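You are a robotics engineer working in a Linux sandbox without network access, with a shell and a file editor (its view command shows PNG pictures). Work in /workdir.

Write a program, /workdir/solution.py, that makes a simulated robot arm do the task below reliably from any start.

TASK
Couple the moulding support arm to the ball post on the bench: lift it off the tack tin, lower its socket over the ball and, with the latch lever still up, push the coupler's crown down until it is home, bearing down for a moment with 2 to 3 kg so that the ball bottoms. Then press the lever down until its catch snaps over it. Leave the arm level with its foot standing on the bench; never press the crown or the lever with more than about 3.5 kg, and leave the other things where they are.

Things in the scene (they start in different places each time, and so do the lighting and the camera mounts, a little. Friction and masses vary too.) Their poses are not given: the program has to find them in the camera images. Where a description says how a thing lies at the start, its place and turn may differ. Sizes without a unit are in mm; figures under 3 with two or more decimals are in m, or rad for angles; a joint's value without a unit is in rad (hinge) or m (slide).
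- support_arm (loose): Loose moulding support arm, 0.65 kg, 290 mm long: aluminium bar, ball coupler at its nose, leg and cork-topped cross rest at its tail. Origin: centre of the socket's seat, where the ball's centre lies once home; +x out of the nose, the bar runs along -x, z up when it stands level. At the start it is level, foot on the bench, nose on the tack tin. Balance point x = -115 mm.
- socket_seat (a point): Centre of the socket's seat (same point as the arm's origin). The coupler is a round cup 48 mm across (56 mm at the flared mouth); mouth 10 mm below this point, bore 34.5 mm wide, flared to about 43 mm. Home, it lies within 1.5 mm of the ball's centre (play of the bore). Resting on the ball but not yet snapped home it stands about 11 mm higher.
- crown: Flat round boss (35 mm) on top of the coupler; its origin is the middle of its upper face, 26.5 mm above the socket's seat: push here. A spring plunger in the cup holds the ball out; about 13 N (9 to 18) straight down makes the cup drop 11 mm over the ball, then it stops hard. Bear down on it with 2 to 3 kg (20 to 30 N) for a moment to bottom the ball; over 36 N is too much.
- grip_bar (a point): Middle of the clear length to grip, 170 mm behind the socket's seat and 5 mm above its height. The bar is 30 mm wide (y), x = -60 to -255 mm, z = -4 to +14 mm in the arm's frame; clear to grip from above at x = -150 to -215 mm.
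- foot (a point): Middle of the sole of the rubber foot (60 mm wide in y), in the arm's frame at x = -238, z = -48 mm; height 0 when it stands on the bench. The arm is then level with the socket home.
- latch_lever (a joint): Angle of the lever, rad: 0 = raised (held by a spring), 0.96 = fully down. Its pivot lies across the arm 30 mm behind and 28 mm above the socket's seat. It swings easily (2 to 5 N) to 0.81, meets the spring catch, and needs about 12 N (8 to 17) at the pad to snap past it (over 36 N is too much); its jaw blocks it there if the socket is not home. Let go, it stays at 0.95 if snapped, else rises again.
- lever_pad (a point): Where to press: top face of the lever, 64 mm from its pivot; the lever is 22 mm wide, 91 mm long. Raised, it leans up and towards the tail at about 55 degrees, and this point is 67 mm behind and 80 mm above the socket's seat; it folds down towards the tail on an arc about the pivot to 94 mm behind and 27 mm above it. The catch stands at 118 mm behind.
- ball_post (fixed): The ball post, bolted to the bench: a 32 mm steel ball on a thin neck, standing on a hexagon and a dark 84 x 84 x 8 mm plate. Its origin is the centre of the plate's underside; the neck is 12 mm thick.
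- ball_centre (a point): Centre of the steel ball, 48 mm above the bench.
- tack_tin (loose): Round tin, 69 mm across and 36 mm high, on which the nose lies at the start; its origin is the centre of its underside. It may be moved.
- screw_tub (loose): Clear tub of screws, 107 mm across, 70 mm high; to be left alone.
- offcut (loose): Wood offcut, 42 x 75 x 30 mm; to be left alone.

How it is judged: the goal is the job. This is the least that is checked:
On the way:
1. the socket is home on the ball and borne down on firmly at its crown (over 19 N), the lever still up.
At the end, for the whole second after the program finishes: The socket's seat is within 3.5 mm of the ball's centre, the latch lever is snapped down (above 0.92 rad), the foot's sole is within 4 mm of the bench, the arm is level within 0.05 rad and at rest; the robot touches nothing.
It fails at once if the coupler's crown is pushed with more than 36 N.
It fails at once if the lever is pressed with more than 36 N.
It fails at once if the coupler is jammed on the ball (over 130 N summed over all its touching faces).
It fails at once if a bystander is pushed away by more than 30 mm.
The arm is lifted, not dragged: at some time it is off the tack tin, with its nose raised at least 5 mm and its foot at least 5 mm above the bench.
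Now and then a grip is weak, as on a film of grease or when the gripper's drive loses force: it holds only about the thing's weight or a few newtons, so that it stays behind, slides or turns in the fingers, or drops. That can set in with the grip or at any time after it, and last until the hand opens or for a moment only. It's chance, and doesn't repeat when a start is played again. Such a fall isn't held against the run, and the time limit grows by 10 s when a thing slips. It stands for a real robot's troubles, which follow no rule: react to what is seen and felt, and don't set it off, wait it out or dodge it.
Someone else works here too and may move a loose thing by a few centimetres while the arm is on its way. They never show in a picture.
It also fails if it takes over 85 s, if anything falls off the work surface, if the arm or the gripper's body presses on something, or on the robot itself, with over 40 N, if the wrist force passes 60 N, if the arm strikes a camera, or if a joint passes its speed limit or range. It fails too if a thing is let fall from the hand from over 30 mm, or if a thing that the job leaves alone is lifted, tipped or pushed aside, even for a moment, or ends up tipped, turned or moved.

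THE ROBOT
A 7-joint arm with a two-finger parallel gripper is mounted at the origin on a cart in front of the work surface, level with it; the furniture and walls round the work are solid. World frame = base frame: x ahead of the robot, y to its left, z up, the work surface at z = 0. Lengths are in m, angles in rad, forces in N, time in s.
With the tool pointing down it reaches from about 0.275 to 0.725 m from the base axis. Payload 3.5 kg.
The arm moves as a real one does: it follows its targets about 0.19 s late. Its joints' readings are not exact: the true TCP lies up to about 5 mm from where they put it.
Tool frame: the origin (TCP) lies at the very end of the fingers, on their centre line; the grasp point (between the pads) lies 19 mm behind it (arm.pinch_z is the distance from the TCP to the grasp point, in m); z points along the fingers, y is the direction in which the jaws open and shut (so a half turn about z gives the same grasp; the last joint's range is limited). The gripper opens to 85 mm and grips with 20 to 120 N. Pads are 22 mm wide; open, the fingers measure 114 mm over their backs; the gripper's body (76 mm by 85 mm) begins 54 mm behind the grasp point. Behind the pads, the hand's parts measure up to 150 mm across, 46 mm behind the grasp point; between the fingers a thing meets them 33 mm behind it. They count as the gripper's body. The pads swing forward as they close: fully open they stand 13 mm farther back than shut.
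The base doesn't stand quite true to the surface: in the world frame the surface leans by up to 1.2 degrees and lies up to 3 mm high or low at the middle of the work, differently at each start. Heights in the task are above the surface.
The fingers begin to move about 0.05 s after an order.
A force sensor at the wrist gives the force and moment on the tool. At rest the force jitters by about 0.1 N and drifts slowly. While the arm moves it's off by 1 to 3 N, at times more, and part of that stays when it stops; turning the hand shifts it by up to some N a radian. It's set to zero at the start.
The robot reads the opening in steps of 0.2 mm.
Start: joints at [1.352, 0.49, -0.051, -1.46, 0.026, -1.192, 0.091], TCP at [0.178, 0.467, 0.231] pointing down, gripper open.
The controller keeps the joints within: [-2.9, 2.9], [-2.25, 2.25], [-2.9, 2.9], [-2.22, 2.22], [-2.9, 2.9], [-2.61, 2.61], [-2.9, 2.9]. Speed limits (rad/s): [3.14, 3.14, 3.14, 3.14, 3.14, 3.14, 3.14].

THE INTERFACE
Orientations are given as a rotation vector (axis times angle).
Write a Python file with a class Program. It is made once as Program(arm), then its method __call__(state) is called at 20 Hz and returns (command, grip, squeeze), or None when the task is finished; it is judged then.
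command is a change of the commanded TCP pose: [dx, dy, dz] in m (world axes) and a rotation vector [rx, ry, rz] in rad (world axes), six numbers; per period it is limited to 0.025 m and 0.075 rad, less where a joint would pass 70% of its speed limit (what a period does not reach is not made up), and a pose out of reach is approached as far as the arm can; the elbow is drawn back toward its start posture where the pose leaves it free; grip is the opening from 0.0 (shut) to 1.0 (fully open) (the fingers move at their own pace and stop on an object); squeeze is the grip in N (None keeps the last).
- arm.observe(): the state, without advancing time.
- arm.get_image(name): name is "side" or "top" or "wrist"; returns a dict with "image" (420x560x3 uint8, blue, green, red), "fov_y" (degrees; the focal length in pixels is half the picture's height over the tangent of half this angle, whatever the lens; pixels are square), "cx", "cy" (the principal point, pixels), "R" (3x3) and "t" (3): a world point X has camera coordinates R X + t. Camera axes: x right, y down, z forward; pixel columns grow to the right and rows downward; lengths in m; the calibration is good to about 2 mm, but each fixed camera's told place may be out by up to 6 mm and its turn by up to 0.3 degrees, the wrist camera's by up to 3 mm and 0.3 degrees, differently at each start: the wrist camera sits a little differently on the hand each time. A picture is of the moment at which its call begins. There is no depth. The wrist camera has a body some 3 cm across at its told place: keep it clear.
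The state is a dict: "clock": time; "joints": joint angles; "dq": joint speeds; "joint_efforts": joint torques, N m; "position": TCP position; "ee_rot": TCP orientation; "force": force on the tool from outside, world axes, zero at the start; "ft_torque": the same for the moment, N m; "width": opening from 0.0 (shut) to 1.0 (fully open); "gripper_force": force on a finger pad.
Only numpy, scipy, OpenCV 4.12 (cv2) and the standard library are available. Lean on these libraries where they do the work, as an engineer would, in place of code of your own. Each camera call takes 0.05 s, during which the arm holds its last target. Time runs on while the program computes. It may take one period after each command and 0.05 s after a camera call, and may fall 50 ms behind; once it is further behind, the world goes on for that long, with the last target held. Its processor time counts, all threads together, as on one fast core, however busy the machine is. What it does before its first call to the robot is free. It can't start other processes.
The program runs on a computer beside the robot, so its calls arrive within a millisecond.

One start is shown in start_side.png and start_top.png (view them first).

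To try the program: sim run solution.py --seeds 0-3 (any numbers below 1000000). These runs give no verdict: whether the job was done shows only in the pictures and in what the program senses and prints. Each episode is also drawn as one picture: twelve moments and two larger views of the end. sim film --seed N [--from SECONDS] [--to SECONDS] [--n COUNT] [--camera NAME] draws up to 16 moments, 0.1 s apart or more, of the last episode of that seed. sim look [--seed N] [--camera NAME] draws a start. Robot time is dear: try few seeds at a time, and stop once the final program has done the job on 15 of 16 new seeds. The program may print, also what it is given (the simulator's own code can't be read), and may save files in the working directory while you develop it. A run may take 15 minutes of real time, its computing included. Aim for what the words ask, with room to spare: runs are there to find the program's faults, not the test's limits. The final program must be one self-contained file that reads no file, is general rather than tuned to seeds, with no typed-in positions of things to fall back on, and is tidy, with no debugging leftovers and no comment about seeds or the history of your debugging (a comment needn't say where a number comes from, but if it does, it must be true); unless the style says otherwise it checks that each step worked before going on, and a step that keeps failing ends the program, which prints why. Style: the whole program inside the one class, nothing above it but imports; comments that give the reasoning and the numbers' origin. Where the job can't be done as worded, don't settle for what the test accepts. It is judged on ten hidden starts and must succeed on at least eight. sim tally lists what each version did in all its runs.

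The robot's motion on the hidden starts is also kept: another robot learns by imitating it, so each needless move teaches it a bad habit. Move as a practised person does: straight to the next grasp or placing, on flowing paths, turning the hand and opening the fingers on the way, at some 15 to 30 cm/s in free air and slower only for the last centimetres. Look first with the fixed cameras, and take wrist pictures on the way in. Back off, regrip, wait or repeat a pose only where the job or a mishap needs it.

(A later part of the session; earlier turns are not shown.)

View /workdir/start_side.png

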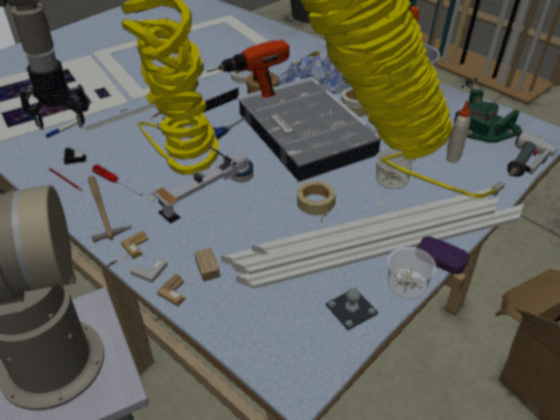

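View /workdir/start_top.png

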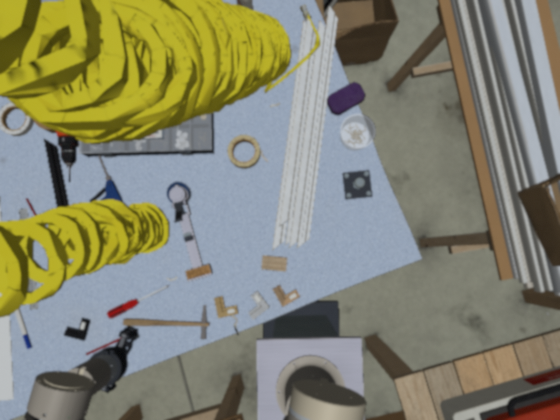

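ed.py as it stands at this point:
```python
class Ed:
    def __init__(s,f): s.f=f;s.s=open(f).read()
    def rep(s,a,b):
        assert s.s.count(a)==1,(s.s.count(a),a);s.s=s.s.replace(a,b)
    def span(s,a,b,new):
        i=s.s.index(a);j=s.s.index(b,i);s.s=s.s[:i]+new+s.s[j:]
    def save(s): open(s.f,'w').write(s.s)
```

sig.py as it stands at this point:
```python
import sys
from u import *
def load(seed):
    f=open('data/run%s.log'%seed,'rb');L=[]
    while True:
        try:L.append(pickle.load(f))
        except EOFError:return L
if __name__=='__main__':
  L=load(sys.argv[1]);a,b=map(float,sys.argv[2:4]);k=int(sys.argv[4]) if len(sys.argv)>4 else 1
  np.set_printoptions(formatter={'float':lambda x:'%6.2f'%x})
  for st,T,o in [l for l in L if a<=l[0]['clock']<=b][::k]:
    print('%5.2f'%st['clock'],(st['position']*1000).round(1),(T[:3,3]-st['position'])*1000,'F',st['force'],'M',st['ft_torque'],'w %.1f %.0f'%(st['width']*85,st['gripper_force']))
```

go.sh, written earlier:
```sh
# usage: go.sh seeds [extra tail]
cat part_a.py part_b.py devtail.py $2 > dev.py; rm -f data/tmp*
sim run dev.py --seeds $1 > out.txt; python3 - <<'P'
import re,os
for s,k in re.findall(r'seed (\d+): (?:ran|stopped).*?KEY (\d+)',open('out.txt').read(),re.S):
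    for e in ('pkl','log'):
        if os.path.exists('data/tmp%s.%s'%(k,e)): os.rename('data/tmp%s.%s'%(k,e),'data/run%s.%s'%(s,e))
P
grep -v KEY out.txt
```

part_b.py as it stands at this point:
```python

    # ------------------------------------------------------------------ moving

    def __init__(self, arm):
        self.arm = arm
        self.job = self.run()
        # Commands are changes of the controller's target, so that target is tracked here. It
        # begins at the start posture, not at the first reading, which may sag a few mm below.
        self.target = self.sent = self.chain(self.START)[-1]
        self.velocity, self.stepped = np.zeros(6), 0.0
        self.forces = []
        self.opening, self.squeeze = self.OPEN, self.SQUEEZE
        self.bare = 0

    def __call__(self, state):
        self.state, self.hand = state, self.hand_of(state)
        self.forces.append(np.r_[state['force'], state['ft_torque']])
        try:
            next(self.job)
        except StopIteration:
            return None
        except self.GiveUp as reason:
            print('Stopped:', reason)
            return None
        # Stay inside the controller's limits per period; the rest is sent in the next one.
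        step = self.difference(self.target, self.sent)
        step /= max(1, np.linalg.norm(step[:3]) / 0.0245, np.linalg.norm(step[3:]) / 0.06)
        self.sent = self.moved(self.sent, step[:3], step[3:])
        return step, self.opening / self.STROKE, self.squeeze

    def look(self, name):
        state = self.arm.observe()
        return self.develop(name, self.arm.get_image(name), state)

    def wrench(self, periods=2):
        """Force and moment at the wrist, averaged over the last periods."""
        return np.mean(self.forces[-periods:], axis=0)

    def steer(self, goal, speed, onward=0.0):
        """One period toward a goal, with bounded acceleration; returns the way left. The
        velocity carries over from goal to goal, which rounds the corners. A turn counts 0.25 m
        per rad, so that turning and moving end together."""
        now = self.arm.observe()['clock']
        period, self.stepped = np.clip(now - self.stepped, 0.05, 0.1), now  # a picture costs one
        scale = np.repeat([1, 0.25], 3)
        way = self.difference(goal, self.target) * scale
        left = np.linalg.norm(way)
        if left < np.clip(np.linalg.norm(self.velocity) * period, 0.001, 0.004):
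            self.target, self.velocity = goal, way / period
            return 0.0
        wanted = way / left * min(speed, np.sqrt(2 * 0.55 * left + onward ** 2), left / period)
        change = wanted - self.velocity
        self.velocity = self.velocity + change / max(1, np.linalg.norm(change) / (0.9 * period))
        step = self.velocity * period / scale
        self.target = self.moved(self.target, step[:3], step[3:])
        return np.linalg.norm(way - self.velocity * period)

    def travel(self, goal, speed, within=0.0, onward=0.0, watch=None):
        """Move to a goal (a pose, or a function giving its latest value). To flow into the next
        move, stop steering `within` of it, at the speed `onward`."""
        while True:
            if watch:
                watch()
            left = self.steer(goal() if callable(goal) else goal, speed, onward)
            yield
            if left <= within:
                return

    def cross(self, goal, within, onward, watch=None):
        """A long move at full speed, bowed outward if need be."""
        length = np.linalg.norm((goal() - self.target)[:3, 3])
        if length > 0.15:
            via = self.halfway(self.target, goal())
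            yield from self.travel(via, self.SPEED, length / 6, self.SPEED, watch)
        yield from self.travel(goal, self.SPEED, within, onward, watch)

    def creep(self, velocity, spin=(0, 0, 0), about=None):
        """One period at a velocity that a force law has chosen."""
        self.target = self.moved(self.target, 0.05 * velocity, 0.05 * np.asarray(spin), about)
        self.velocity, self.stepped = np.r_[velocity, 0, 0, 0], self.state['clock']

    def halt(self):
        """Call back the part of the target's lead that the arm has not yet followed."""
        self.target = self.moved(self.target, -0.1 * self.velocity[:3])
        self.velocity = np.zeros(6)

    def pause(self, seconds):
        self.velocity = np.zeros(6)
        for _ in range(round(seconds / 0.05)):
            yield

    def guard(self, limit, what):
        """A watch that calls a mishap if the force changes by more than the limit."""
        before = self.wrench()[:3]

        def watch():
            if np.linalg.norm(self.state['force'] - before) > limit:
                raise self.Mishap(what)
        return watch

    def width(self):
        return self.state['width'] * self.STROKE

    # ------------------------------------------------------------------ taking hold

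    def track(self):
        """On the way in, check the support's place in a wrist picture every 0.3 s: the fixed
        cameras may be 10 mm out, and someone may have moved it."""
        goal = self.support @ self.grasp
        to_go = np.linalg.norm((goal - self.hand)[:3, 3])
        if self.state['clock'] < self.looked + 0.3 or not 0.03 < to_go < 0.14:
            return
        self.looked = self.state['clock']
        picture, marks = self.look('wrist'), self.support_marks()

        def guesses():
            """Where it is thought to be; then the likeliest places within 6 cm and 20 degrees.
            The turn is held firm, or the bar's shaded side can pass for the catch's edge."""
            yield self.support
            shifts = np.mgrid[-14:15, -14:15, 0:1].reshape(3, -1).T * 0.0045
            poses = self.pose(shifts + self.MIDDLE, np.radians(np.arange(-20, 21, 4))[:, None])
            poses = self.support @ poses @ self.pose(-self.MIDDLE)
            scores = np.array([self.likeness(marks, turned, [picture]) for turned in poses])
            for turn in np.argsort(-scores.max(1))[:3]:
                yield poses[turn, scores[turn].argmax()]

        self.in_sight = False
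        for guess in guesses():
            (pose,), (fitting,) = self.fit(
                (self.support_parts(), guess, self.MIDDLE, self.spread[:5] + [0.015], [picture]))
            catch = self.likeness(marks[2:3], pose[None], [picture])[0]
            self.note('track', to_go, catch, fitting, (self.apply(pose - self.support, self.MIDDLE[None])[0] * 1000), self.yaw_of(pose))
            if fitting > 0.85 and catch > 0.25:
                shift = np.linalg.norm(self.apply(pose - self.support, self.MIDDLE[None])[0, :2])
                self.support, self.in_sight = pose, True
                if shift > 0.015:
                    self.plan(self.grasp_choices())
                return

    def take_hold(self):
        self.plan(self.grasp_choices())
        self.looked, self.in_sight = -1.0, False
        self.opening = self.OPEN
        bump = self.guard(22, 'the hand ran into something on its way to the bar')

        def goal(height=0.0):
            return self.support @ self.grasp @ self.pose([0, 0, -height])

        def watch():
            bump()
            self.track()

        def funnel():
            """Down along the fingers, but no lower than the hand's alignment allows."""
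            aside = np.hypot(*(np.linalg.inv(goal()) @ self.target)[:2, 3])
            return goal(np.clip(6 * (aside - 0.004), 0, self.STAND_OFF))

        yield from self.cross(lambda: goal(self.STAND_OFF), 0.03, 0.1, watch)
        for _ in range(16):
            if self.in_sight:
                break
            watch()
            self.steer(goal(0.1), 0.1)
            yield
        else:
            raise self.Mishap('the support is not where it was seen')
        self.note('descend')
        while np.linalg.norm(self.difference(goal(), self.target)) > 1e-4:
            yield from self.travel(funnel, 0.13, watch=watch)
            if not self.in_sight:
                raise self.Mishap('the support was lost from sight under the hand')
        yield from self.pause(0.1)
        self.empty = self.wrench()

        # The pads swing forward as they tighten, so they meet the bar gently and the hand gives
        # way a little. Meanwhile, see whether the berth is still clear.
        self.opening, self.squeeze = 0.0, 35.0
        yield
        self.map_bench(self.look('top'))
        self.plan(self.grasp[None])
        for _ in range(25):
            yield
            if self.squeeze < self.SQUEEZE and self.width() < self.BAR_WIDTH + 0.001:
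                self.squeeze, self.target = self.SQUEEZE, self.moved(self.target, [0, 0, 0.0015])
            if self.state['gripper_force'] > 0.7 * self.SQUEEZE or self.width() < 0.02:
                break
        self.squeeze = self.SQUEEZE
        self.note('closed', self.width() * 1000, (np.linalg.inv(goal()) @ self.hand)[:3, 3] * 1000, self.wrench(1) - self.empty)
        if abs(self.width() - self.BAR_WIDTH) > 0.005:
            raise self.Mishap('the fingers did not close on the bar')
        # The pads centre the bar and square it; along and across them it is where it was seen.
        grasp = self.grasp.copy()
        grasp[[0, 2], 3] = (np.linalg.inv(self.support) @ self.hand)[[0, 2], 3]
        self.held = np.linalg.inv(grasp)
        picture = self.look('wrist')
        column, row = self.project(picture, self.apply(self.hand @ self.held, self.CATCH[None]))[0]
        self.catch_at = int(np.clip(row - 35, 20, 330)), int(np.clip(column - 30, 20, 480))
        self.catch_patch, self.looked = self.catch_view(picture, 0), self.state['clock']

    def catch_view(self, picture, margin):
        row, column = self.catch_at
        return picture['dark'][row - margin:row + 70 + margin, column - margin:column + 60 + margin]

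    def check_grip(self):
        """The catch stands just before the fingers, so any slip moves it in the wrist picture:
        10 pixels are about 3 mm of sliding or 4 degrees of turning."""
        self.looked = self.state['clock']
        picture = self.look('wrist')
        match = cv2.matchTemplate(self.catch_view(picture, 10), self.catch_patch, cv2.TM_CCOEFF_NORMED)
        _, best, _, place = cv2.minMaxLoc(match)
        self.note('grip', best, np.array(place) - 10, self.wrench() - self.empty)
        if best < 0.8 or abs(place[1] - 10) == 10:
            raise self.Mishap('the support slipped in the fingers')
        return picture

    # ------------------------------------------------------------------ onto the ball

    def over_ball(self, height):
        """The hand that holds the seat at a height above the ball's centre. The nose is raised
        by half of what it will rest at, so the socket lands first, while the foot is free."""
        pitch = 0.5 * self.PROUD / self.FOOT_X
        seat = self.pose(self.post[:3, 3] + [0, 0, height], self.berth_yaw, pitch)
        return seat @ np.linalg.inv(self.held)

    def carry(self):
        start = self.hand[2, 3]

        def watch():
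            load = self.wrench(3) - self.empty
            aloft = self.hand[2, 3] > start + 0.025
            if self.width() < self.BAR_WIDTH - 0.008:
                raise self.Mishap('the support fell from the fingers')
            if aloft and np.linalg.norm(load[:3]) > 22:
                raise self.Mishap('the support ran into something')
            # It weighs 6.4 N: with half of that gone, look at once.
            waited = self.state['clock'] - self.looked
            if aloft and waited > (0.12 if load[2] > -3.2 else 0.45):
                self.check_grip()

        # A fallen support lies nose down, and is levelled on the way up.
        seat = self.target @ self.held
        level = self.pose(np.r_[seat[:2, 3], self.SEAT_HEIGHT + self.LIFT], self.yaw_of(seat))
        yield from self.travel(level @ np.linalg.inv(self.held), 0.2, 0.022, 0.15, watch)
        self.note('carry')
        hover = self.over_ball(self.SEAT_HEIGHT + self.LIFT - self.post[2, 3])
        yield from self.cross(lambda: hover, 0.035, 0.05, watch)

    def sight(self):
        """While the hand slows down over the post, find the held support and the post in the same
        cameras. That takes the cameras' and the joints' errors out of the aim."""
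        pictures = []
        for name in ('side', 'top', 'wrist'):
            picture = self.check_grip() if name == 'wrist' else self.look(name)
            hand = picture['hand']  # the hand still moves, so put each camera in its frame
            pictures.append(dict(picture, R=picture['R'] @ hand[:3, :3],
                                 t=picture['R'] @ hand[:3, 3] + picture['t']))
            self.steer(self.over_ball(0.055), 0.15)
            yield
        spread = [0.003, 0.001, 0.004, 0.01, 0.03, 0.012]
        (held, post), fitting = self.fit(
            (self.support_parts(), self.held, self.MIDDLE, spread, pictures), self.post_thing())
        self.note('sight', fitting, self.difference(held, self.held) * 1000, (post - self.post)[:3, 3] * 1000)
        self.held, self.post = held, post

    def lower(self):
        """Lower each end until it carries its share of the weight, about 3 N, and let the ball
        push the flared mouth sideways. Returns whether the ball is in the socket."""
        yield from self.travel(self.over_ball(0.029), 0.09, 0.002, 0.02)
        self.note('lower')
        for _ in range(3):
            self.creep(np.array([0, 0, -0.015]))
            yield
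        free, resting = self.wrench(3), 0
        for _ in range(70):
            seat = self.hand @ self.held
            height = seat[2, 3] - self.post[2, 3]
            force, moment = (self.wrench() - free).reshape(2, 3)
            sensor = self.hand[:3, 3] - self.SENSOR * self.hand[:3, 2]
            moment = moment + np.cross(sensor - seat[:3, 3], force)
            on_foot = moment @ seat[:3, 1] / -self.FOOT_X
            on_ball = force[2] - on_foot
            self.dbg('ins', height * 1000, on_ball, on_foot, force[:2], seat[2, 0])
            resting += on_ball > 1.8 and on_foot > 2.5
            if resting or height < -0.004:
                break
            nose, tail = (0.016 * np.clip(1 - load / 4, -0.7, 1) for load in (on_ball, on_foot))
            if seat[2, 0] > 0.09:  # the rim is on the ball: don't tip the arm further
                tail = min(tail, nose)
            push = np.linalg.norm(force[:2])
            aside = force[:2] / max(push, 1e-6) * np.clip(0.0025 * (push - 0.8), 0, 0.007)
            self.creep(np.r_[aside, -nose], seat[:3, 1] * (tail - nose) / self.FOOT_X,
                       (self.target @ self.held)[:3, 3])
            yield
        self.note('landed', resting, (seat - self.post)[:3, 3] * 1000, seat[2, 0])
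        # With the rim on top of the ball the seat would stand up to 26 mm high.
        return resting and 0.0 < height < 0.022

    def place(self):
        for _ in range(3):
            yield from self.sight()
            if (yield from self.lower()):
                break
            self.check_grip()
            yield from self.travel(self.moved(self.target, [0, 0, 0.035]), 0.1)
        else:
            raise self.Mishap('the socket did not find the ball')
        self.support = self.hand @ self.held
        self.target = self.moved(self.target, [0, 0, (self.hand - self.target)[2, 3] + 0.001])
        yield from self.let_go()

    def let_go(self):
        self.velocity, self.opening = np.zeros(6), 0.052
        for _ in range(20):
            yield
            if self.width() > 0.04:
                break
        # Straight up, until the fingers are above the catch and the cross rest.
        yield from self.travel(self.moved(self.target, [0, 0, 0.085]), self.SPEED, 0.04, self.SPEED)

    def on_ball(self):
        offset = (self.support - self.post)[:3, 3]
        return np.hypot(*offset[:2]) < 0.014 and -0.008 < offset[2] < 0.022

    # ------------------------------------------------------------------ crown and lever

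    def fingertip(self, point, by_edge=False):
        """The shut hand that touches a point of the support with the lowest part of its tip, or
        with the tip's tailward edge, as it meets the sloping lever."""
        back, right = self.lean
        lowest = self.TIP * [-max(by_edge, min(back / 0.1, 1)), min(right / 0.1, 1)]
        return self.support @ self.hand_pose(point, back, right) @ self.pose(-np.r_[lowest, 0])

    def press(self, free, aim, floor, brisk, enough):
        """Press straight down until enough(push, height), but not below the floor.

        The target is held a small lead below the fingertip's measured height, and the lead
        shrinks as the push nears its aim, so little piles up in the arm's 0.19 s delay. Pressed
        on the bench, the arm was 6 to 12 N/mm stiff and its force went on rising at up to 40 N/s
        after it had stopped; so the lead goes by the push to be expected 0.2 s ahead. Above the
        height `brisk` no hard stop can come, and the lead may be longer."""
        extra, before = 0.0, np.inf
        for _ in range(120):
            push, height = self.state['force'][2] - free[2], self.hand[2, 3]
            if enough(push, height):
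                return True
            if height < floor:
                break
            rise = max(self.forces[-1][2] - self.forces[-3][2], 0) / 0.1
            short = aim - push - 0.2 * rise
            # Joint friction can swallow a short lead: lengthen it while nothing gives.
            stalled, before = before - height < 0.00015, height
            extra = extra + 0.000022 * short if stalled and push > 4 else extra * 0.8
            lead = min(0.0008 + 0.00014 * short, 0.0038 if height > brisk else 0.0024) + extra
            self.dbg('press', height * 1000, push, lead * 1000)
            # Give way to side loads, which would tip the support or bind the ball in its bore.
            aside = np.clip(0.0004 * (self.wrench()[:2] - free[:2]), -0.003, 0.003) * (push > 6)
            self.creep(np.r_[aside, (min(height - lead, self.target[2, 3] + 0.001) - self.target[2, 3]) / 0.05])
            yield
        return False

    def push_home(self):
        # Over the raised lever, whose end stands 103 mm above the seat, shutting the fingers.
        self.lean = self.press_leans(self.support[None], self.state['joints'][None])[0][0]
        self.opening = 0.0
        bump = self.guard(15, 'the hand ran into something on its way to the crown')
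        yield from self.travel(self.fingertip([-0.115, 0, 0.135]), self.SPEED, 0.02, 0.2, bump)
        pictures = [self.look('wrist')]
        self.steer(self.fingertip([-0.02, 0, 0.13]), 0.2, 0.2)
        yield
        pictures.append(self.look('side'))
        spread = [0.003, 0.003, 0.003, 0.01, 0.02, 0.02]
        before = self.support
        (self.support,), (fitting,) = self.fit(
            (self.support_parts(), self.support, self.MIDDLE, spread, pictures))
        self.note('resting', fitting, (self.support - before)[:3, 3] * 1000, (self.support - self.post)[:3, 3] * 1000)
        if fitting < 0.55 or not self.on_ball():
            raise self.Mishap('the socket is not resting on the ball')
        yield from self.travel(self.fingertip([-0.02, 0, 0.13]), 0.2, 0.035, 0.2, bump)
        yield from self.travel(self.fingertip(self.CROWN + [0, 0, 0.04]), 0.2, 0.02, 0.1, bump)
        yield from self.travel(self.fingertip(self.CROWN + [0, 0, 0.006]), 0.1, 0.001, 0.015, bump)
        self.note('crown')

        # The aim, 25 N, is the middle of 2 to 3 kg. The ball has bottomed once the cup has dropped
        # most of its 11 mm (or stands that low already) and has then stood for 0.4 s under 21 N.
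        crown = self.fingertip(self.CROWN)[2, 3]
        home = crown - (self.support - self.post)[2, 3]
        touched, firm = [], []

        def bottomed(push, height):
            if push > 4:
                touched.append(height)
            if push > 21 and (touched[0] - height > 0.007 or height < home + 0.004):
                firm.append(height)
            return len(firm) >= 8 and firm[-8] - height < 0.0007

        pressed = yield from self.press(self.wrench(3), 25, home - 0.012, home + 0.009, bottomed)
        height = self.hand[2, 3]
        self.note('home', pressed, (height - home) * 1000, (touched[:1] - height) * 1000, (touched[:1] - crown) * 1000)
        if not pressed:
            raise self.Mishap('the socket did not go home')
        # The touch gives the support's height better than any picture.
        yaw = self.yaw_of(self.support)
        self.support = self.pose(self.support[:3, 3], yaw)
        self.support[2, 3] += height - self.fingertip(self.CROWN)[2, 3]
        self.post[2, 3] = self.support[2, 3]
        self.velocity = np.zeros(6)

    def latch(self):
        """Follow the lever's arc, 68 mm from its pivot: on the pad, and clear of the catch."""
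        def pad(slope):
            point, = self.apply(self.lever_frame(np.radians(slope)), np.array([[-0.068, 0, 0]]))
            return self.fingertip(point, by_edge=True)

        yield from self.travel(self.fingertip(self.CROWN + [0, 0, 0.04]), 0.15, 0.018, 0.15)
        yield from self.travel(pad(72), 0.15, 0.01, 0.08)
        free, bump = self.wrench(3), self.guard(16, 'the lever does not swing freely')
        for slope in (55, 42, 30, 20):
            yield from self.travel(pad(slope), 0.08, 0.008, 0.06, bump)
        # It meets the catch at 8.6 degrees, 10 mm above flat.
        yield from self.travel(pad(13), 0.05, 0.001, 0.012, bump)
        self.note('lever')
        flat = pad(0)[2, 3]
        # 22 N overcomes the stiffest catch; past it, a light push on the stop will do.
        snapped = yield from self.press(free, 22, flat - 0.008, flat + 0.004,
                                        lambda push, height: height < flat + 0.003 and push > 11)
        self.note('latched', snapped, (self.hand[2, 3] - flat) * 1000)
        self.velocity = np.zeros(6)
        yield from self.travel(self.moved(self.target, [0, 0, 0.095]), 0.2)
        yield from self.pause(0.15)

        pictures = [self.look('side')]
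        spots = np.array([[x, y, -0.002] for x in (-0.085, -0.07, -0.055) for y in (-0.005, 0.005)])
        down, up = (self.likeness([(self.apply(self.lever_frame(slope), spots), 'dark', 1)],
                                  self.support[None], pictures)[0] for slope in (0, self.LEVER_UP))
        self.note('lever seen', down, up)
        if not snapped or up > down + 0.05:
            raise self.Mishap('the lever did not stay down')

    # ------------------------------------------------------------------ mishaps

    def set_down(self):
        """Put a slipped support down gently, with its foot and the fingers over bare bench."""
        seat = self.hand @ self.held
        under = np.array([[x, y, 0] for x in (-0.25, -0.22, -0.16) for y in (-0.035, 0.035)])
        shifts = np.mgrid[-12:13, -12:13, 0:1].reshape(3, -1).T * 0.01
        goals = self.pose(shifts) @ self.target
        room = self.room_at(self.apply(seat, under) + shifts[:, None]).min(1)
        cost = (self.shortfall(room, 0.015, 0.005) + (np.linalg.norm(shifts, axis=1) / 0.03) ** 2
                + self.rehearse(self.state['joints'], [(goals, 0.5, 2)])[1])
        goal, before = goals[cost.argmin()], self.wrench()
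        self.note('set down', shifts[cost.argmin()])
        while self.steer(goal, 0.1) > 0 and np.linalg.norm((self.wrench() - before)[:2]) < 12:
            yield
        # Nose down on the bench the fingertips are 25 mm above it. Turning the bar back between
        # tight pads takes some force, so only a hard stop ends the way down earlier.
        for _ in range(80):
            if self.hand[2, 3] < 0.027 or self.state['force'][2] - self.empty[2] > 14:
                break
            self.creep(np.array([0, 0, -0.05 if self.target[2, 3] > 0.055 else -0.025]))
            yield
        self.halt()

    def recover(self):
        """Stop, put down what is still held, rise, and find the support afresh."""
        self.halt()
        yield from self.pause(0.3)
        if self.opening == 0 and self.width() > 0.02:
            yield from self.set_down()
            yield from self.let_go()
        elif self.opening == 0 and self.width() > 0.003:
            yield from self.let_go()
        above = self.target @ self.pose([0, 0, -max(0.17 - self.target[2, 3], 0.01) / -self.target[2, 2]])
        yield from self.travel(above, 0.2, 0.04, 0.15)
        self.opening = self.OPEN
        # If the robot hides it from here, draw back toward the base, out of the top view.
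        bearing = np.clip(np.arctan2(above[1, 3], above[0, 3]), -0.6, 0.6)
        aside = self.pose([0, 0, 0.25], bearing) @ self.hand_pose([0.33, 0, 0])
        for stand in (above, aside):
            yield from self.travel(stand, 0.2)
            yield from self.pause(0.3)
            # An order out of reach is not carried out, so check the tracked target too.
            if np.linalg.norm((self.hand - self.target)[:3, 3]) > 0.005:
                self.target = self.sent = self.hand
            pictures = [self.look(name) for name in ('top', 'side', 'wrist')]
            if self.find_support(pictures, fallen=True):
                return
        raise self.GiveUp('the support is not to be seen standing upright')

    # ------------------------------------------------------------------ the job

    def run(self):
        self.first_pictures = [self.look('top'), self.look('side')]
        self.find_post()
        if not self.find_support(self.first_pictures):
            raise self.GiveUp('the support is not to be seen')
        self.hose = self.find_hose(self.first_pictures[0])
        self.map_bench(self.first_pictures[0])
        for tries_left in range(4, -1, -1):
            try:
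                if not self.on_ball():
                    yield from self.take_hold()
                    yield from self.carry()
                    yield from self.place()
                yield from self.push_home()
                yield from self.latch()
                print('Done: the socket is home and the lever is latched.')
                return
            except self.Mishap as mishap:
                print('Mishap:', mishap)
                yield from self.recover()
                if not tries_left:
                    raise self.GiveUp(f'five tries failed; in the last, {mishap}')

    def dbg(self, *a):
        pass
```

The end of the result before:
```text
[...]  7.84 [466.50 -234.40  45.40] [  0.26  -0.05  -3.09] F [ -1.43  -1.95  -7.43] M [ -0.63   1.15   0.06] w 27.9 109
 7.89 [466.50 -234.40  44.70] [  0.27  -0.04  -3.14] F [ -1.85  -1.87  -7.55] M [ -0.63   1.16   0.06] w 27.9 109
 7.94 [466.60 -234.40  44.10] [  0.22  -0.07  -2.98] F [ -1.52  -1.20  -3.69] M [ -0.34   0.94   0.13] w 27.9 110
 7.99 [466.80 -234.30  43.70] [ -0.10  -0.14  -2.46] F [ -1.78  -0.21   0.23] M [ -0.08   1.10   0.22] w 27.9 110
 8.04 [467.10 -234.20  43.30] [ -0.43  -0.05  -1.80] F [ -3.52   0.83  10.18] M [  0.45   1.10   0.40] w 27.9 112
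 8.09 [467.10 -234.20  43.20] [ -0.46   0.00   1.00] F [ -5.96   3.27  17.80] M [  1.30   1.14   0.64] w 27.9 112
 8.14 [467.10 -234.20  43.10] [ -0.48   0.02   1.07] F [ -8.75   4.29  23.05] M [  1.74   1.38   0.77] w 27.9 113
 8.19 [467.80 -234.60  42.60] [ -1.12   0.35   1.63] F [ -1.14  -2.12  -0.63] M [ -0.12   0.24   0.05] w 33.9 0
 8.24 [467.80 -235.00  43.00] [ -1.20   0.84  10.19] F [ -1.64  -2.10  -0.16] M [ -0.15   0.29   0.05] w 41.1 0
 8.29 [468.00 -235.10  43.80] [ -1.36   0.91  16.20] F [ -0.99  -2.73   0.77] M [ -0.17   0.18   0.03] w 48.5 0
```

```bash
cd /workdir; python3 - <<'E'
from ed import Ed
b=Ed('part_b.py')
b.span("            lead = min(0.0008 + 0.00014","            self.dbg('press'","""            # Near the aim the lead stays short and does not reverse, or the push would swing.
            longest = 0.0008 if push > aim - 4 else 0.0038 if height > brisk else 0.0024
            lead = max(min(0.0008 + 0.00014 * short, longest) + extra,
                       0.0001 if push < aim + 3 else -0.001)
""")
b.rep("extra = extra + 0.000022 * short if stalled and push > 4 else extra * 0.8","extra = max(extra + 0.000022 * short, 0) if stalled and push > 4 else extra * 0.8")
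b.rep("""            raise self.Mishap('the fingers did not close on the bar')
""","""            raise self.Mishap('the fingers did not close on the bar')
        if self.state['gripper_force'] < 0.5 * self.SQUEEZE:
            raise self.Mishap('the grip is weak')
""")
b.rep("for _ in range(25):\n            yield\n            if self.squeeze","for _ in range(16):\n            yield\n            if self.squeeze")
b.rep("""            # It weighs 6.4 N: with half of that gone, look at once.
""","""            # It weighs 6.4 N: with half of that gone, or half the squeeze, look at once.
            suspect = load[2] > -3.2 or self.state['gripper_force'] < 0.5 * self.SQUEEZE
""")
b.rep("(0.12 if load[2] > -3.2 else 0.45)","(0.12 if suspect else 0.45)")
b.rep("nose, tail = (0.016 *","nose, tail = (0.014 *")
b.save()
E
cat > tail_slip.tmpl <<'E'

_B2=Program
class Program(_B2):
    def __call__(s,st):
        r=_B2.__call__(s,st)
        if r is None: return r
        ev,dt,dur,w=CFG
        t=[n[0] for n in s.N if n[1]==ev]
        if t and t[0]+dt<=st['clock']<t[0]+dt+dur and not getattr(s,'over',0):
            if s.opening>0: s.over=1
            else: return r[0],w/85,20.
        return r
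E
slip(){ (cat tail_slip.tmpl; echo "CFG=$2") > tail_slip.py; bash go.sh $1 tail_slip.py | grep -v "track\|  post\|descend"; }
slip 8 "('closed',0,99,30.3)"; slip 12 "('carry',.8,99,29.9)"; slip 11 "('carry',.7,.25,30.2)"
```

```text
seed 8: ran (27.88 s, 1.23 s of it while the program computed)
  peaks (forces smoothed over 0.04 s; joint_speed as a share of its limit): {'wrist_N': 50.66, 'joint_speed': 0.22}
  printed:
    0.10 post 0.452 0.982
    0.20 support 1.475 0.970 [ 0.61  -0.179  0.042] [-0.129  0.003  0.006]
    0.28 plan 0.607 -0.162 0.000 15.710
    4.33 plan 0.608 -0.162 0.000 15.710
    4.58 closed 27.897 [ 0.5    0.391 -1.251] [-0.552  2.908 19.837  0.722  0.219  0.06 ]
    4.98 carry
    5.03 grip -0.265 [ 10 -10] [-0.442 -0.247 -0.091 -0.123  0.016 -0.002]
    Mishap: the support slipped in the fingers
    5.33 set down [ 0.05 -0.01  0.  ]
    7.79 support 0.201 0.115 [ 0.766 -0.508  0.047] [ 0.08  -0.024  0.01 ]
    7.89 support 0.235 0.316 [ 0.427 -0.321  0.025] [1.612 0.137 0.089]
    8.00 support 0.253 0.282 [ 0.428 -0.322  0.013] [1.742 0.171 0.018]
    8.11 support 0.276 0.293 [ 0.428 -0.328  0.004] [ 1.932  0.246 -0.092]
    9.91 support 1.009 0.939 [ 0.613 -0.166  0.045] [-0.071  0.011  0.016]
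    10.08 support 1.011 0.952 [ 0.613 -0.165  0.044] [-0.069  0.013  0.016]
    10.22 support 1.016 0.952 [ 0.613 -0.165  0.043] [-0.069  0.016  0.016]
    10.38 support 1.012 0.959 [ 0.613 -0.165  0.044] [-0.068  0.017  0.016]
    10.43 plan 0.521 -0.162 0.000 15.600
    12.28 plan 0.525 -0.162 0.000 15.600
    12.53 closed 27.897 [ 0.932  0.499 -1.579] [-0.689 -0.967 13.453  0.063  0.217  0.096]
    12.93 carry
    13.08 grip 0.999 [ 0 -1] [ 0.402 -0.96  -6.848  0.     0.318 -0.006]
    13.58 grip 0.999 [ 0 -1] [ 0.635 -2.493 -5.356 -0.041  0.325 -0.006]
    14.08 grip 0.999 [ 0 -1] [-0.653 -1.467 -5.58  -0.046  0.35  -0.006]
    14.73 grip 1.000 [ 0 -1] [-0.872 -0.678 -5.732  0.082  0.403  0.043]
    14.78 sight [0.919 1.   ] [ 0.057  1.174  2.811  5.901 -3.709 10.532] [-2.651 -1.697 -0.182]
    15.08 lower
    16.98 landed 1 [ 1.563  0.838 12.234] 0.041
    17.93 resting 0.929 [ 1.997  2.048 -0.228] [ 3.56   2.886 12.006]
    19.03 crown
    22.33 home True 0.660 [9.041] [-2.304]
    23.93 lever
    25.73 latched True -0.173
    26.58 lever seen 0.499 0.011
    Done: the socket is home and the lever is latched.
seed 8 drawn, picture: /workdir/pics/film_76_8.png
1 run
seed 12: ran (11.97 s, 0.77 s of it while the program computed)
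  peaks (forces smoothed over 0.04 s; joint_speed as a share of its limit): {'wrist_N': 34.44, 'joint_speed': 0.27}
  printed:
    0.10 post 0.450 1.000
    0.18 support 1.578 0.967 [0.587 0.178 0.04 ] [-0.425 -0.01   0.002]
    0.23 plan 0.163 -0.162 6.000 -23.032
    3.33 plan 0.122 -0.162 6.000 -23.032
    3.58 closed 27.716 [ 0.084 -0.406 -1.233] [-6.899  4.505 27.471  0.297  0.991 -0.048]
    3.98 carry
    4.13 grip 0.998 [ 0 -1] [-0.272  2.718 -6.352  0.237  0.458  0.011]
    4.63 grip 0.998 [ 0 -1] [ 0.163  0.856 -5.983  0.219  0.422  0.017]
    4.93 grip 0.996 [ 0 -1] [-0.231  0.369 -4.487  0.011  0.266 -0.022]
    5.08 grip 0.431 [-10  -7] [-0.004  0.83   0.464 -0.014  0.024 -0.01 ]
    Mishap: the support slipped in the fingers
    5.38 set down [-0.03  0.    0.  ]
    8.58 support 0.337 0.227 [0.783 0.319 0.049] [0.695 0.022 0.144]
    8.71 support 0.364 0.255 [0.783 0.323 0.034] [0.709 0.069 0.158]
    8.79 support 0.277 0.329 [ 0.428 -0.315  0.013] [1.599 0.171 0.068]
    8.88 support 0.324 0.182 [0.79  0.309 0.042] [0.648 0.064 0.156]
    10.38 support 0.139 0.036 [0.036 0.203 0.051] [-2.991 -0.037 -0.223]
    10.47 support 0.399 0.075 [0.064 0.249 0.025] [ 3.019  0.218 -0.141]
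    10.57 support 0.386 0.107 [0.055 0.302 0.001] [2.815 0.173 0.012]
    10.67 support 0.324 0.168 [0.061 0.259 0.021] [ 2.961  0.274 -0.194]
    Stopped: the support is not to be seen standing upright
seed 12 drawn, picture: /workdir/pics/film_77_12.png
1 run
seed 11: ran (10.71 s, 0.91 s of it while the program computed)
  peaks (forces smoothed over 0.04 s; joint_speed as a share of its limit): {'wrist_N': 24.04, 'joint_speed': 0.18}
  printed:
    0.10 post 0.375 1.000
    0.19 support 1.144 0.969 [ 0.618 -0.142  0.045] [-0.393 -0.008  0.003]
    0.25 plan 0.445 -0.162 3.000 -5.469
    4.25 plan 0.428 -0.162 3.000 -5.469
    4.50 closed 28.259 [ 0.408 -0.523 -1.071] [-2.179  6.768 21.905  1.232  0.223 -0.012]
    4.90 carry
    5.00 grip 1.000 [ 0 -1] [ 0.801  0.279 -5.807  0.114  0.303 -0.009]
    5.45 grip 0.999 [ 0 -1] [ 1.306  0.368 -3.654  0.053  0.226 -0.011]
    5.80 grip 0.992 [ 0 -1] [-1.081 -1.145 -2.717  0.071  0.221 -0.012]
    5.95 grip 0.154 [ 0 10] [ 0.552 -0.176  1.175  0.002  0.001 -0.004]
    Mishap: the support slipped in the fingers
    7.22 support 0.347 0.215 [ 0.858 -0.191  0.025] [-0.205  0.022  0.086]
    7.32 support 0.380 0.297 [ 0.858 -0.173  0.027] [-0.113  0.055  0.084]
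    7.42 support 0.357 0.301 [ 0.857 -0.17   0.021] [-0.096  0.086  0.096]
    7.54 support 0.365 0.173 [ 0.852 -0.168  0.007] [-0.093  0.204  0.103]
    9.11 support 0.548 0.161 [0.45  0.097 0.013] [-0.596  0.115  0.029]
    9.21 support 0.544 0.137 [ 0.444  0.097 -0.001] [-0.697  0.134  0.031]
    9.32 support 0.544 0.162 [ 0.444  0.103 -0.01 ] [-0.671  0.176  0.087]
    9.41 support 0.460 0.102 [0.445 0.108 0.005] [-0.61   0.19  -0.014]
    Stopped: the support is not to be seen standing upright
seed 11 drawn, picture: /workdir/pics/film_78_11.png
1 run
```

```bash
cd /workdir; sim film --seed 12 --from 4.6 --to 9 --n 12; sim film --seed 11 --from 5.6 --to 7.2 --n 8; python3 sig.py 8 4.9 7.4 2; echo; python3 sig.py 12 4.7 8 2
```

View /workdir/pics/film_77_12.png

View /workdir/pics/film_78_11.png

```text
picture: /workdir/pics/part_0_12.png
picture: /workdir/pics/part_1_11.png
 4.93 [443.00 -160.70  58.10] [  2.44  -1.25  44.46] F [ -3.01   7.08  -1.25] M [ -0.25   0.05  -0.07] w 30.3 1
 5.08 [445.10 -162.00  85.50] [  0.33  -0.02  -2.93] F [ -3.66   7.29   0.86] M [  0.02   0.04  -0.07] w 30.3 0
 5.18 [447.30 -162.80  91.00] [ -1.96   0.78  -8.38] F [ -2.43   7.01   0.87] M [ -0.01  -0.01  -0.07] w 30.3 0
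 5.28 [446.00 -162.30  86.40] [ -0.62   0.26  -3.81] F [ -2.16   7.76  -0.38] M [ -0.02  -0.01  -0.06] w 30.3 0
 5.38 [444.70 -161.60  83.30] [ 14.39  -3.12  -0.72] F [ -2.82   7.16  -0.71] M [  0.01   0.02  -0.08] w 30.3 0
 5.48 [447.00 -162.60  82.40] [ 21.89  -4.10   0.17] F [ -3.43   7.00  -0.25] M [  0.00   0.08  -0.07] w 30.3 0
 5.58 [456.00 -164.20  82.40] [ 22.73  -4.48   0.22] F [ -2.69   6.75   0.12] M [ -0.01  -0.00  -0.08] w 30.3 0
 5.68 [466.10 -166.10  82.30] [ 22.46  -4.56   0.30] F [ -2.47   7.17  -0.49] M [ -0.01  -0.01  -0.08] w 30.3 0
 5.78 [475.30 -168.00  82.10] [ 20.12  -3.97  -2.01] F [ -1.86   7.72  -0.11] M [  0.00  -0.00  -0.06] w 30.3 0
 5.88 [484.70 -170.00  81.90] [ 10.65  -2.03  -6.84] F [ -2.34   7.58   0.01] M [ -0.01  -0.02  -0.06] w 30.3 0
 5.98 [491.40 -171.30  79.70] [  4.02  -0.73  -9.62] F [ -1.06   6.66  -0.18] M [ -0.01  -0.05  -0.07] w 30.3 0
 6.08 [492.30 -171.40  75.50] [  3.13  -0.60 -10.45] F [ -2.61   6.95   0.02] M [ -0.01   0.01  -0.07] w 30.3 0
 6.18 [494.30 -171.90  71.40] [  1.13  -0.15 -11.29] F [ -2.18   8.03   0.27] M [  0.05  -0.00  -0.07] w 30.3 0
 6.28 [496.10 -172.10  67.20] [ -0.67   0.12 -12.11] F [ -2.10   7.61   0.22] M [  0.06  -0.03  -0.08] w 30.3 0
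 6.38 [495.60 -172.00  62.00] [ -0.23   0.04 -10.65] F [ -1.98   8.03   0.13] M [  0.07  -0.00  -0.07] w 30.3 0
 6.48 [495.80 -172.20  60.10] [ -0.44   0.18  -6.29] F [-12.24  17.71  55.04] M [  3.20   2.13   0.12] w 30.3 28
 6.58 [495.10 -177.20  58.90] [  0.28   5.21   3.95] F [-10.60   0.54  36.87] M [ -0.49   1.66   0.09] w 43.5 18
 6.68 [496.00 -175.60  57.50] [ -0.61   3.63  21.05] F [ -5.87   3.47  24.90] M [ -0.20   0.73   0.07] w 52.0 13
 6.78 [492.90 -172.00  59.40] [  2.49  -0.05  42.95] F [ -4.12   8.14  -1.43] M [  0.02   0.14  -0.06] w 52.0 0
 6.88 [491.80 -171.30  73.00] [  3.66  -0.67  49.57] F [ -3.69   6.58  -0.67] M [  0.00   0.04  -0.06] w 52.0 0
 6.98 [493.90 -171.70  93.40] [  1.60  -0.24  49.16] F [ -1.77   7.30  -0.23] M [  0.01  -0.02  -0.06] w 52.0 0
 7.08 [494.10 -172.30 113.80] [  1.36   0.32  44.65] F [ -1.43   7.12  -0.48] M [ -0.02   0.01  -0.07] w 57.8 0
 7.18 [494.50 -172.10 133.20] [  1.05   0.20  34.87] F [ -1.95   7.62   0.77] M [ -0.00  -0.01  -0.07] w 63.9 0
 7.28 [494.80 -172.20 149.60] [  0.68   0.27  20.35] F [ -1.50   7.16  -0.85] M [ -0.00   0.01  -0.07] w 63.9 0
 7.38 [495.00 -172.30 160.80] [  0.47   0.34   9.21] F [ -2.55   7.40  -0.38] M [ -0.02  -0.00  -0.06] w 63.9 0

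 4.73 [439.60 135.90 120.40] [ -2.51 -59.08  -6.25] F [  0.83   3.38  -7.95] M [  0.26   0.63   0.04] w 27.7 109
 4.83 [439.10 110.20 117.40] [ -3.15 -58.30  -3.45] F [  1.27   1.13  -6.36] M [  0.02   0.54  -0.01] w 27.7 109
 4.98 [437.90  70.80 116.40] [ -3.59 -56.38  -2.75] F [  1.37   0.27  -0.44] M [ -0.20   0.17  -0.01] w 29.9 0
 5.13 [436.40  35.50 115.70] [ -0.96   3.84  -1.94] F [  0.32  -0.34  -0.46] M [ -0.25   0.13   0.00] w 29.9 0
 5.23 [434.80  29.10 115.50] [  0.55  10.32  -1.70] F [  0.34   1.49   0.31] M [ -0.15   0.18   0.01] w 29.9 0
 5.33 [435.20  35.30 114.90] [  0.22   4.12  -1.14] F [  0.67   1.66  -0.39] M [ -0.09   0.19   0.01] w 29.9 0
 5.43 [435.20  38.50 114.80] [-13.82   0.85  -0.99] F [  0.63   2.02  -0.03] M [ -0.04   0.17   0.02] w 29.9 0
 5.53 [432.90  40.60 113.70] [-21.54  -1.20   0.11] F [  2.42   2.60  -0.50] M [ -0.02   0.09   0.02] w 29.9 0
 5.63 [423.30  40.20 112.90] [-17.88  -0.78  -1.63] F [  1.19   2.51  -1.05] M [ -0.07   0.16   0.00] w 29.9 0
 5.73 [414.30  39.60 113.40] [ -8.87  -0.19  -7.05] F [  0.48   1.69  -0.38] M [ -0.08   0.19   0.00] w 29.9 0
 5.83 [409.20  39.80 111.60] [ -3.83  -0.38 -10.27] F [  1.31   1.57   0.55] M [ -0.07   0.18   0.00] w 29.9 0
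 5.93 [407.70  39.20 108.70] [ -2.28   0.19 -12.40] F [  1.66   1.97   0.85] M [ -0.10   0.15   0.01] w 29.9 0
 6.03 [406.60  39.60 103.80] [ -1.21  -0.23 -12.45] F [  1.21   2.26   0.13] M [ -0.05   0.16   0.01] w 29.9 0
 6.13 [405.80  39.80  98.20] [ -0.43  -0.45 -11.87] F [  0.76   1.55   0.64] M [ -0.05   0.15   0.02] w 29.9 0
 6.23 [405.50  39.60  93.00] [ -0.10  -0.19 -11.67] F [  0.75   1.97   0.27] M [ -0.06   0.14   0.01] w 29.9 0
 6.33 [405.40  39.40  87.90] [  0.00  -0.06 -11.63] F [  1.30   1.64  -0.46] M [ -0.06   0.15   0.01] w 29.9 0
 6.43 [405.30  39.40  82.90] [  0.05  -0.02 -11.61] F [  1.24   1.66  -0.55] M [ -0.06   0.15   0.00] w 29.9 0
 6.53 [405.30  39.40  77.90] [  0.09  -0.01 -11.60] F [  0.77   1.86  -0.26] M [ -0.06   0.14   0.01] w 29.9 0
 6.63 [405.30  39.40  72.90] [  0.11  -0.02 -11.60] F [  1.37   1.74   0.52] M [ -0.04   0.14   0.01] w 29.9 0
 6.73 [405.30  39.40  67.90] [  0.12  -0.03 -11.59] F [  1.57   2.00   0.88] M [ -0.07   0.16   0.01] w 29.9 0
 6.83 [405.30  39.40  62.90] [  0.12  -0.04 -10.34] F [  1.09   2.03   0.10] M [ -0.07   0.15   0.01] w 29.9 0
 6.93 [405.20  39.40  58.00] [  0.22  -0.02  -7.92] F [  1.56   2.72   0.33] M [ -0.05   0.15  -0.00] w 29.9 0
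 7.03 [405.00  39.40  54.10] [  0.36   0.03  -6.53] F [  1.68   2.11  -0.27] M [ -0.07   0.15   0.02] w 29.9 0
 7.13 [405.20  39.40  51.20] [  0.22   0.03  -6.14] F [  0.67   1.93   1.81] M [ -0.11   0.20   0.00] w 29.9 1
 7.23 [405.50  39.20  49.20] [ -0.15   0.19  -2.84] F [ -2.61   3.64  19.86] M [ -0.18   0.77  -0.06] w 29.9 9
 7.33 [406.60  40.50  47.60] [ -1.24  -1.13  -1.34] F [ -3.66  16.45  34.84] M [  2.05   1.02  -0.05] w 35.7 17
 7.43 [407.60  40.80  47.20] [ -2.21  -1.42  14.90] F [  4.47   6.42  13.90] M [  0.59  -0.38   0.10] w 50.4 7
 7.53 [405.30  40.10  48.40] [  0.11  -0.73  33.90] F [  5.08   3.16   0.60] M [  0.07  -0.40   0.10] w 52.0 1
 7.63 [401.40  38.80  57.90] [  3.12   0.99  47.39] F [  1.13   1.63   0.18] M [ -0.07   0.16   0.00] w 52.0 0
 7.73 [402.50  39.00  75.60] [ -0.27   1.75  49.47] F [  1.96   1.91   0.34] M [ -0.07   0.12   0.01] w 52.0 0
 7.83 [402.60  39.80  95.90] [ -2.56   1.90  48.88] F [  1.77   2.04  -0.05] M [ -0.06   0.13  -0.00] w 52.0 0
 7.93 [400.90  40.70 115.90] [ -2.68   1.74  43.97] F [  1.67   2.35   0.80] M [ -0.07   0.15   0.01] w 57.8 0
```

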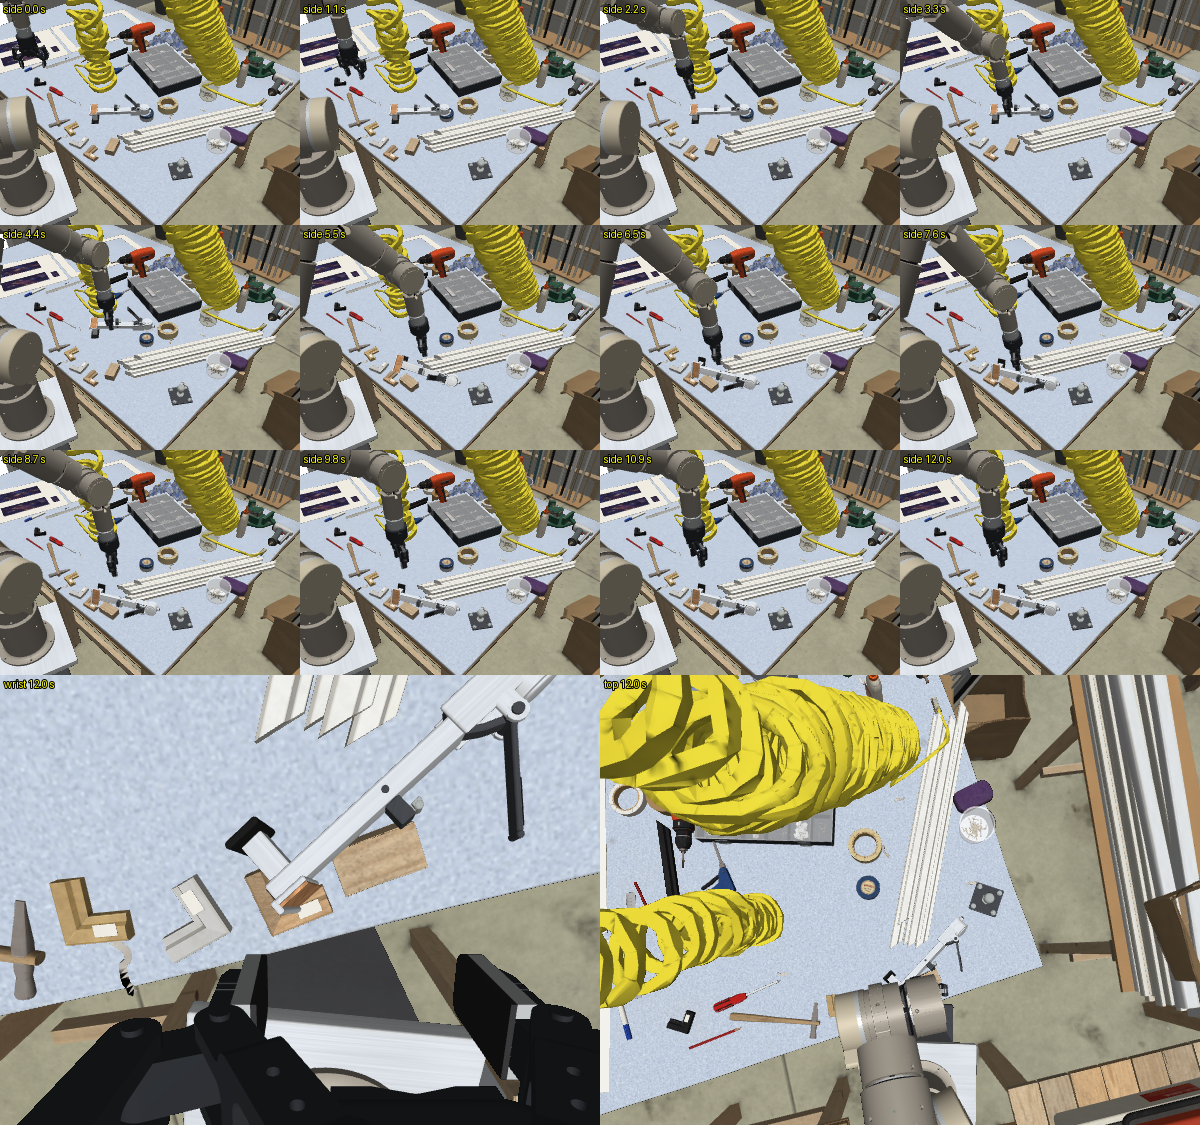

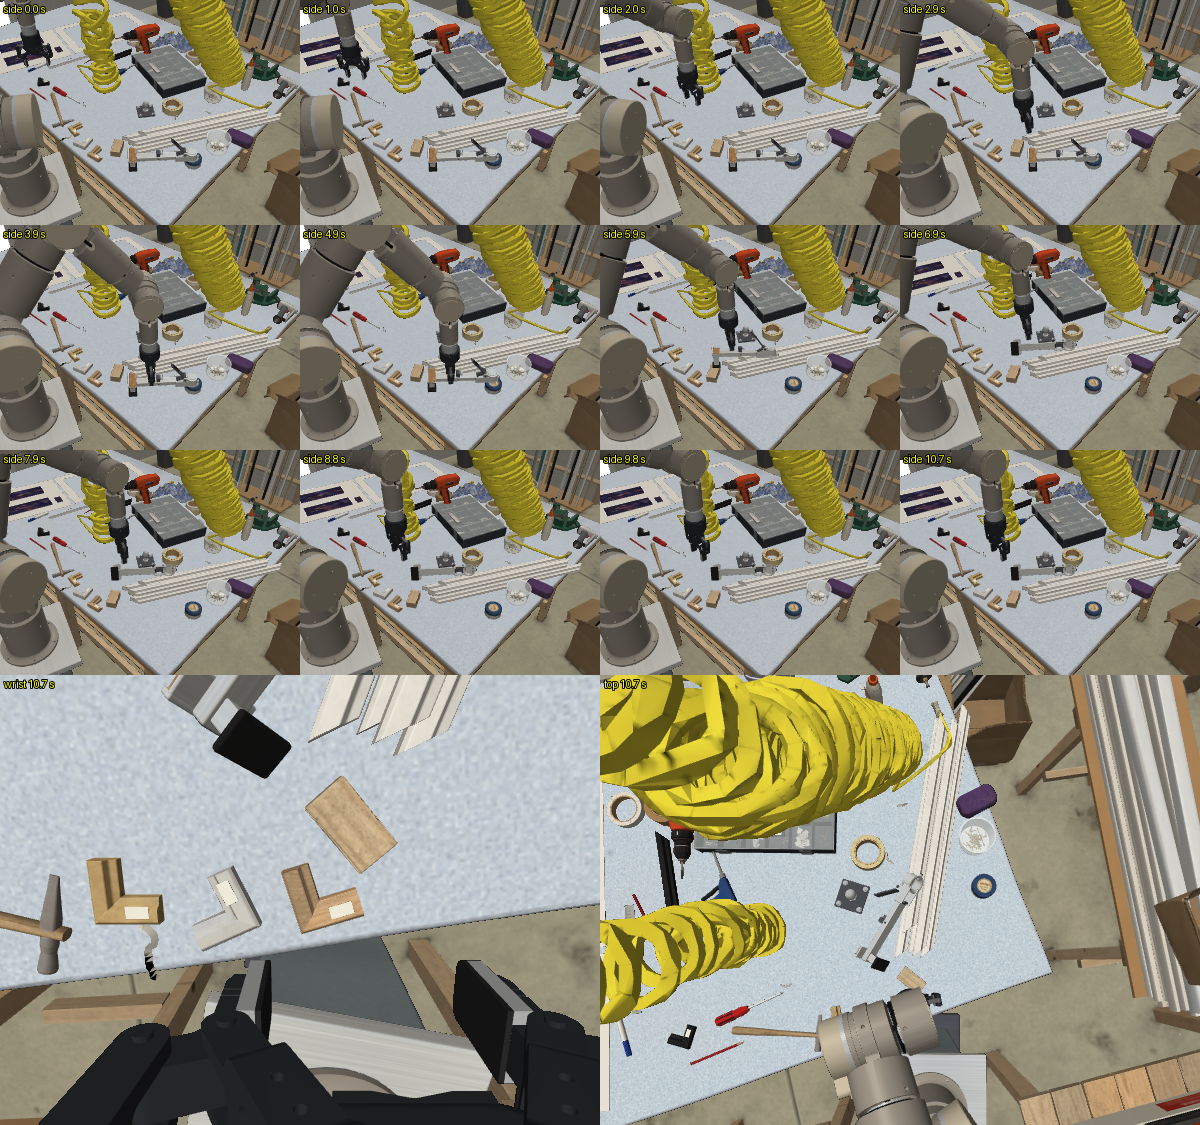

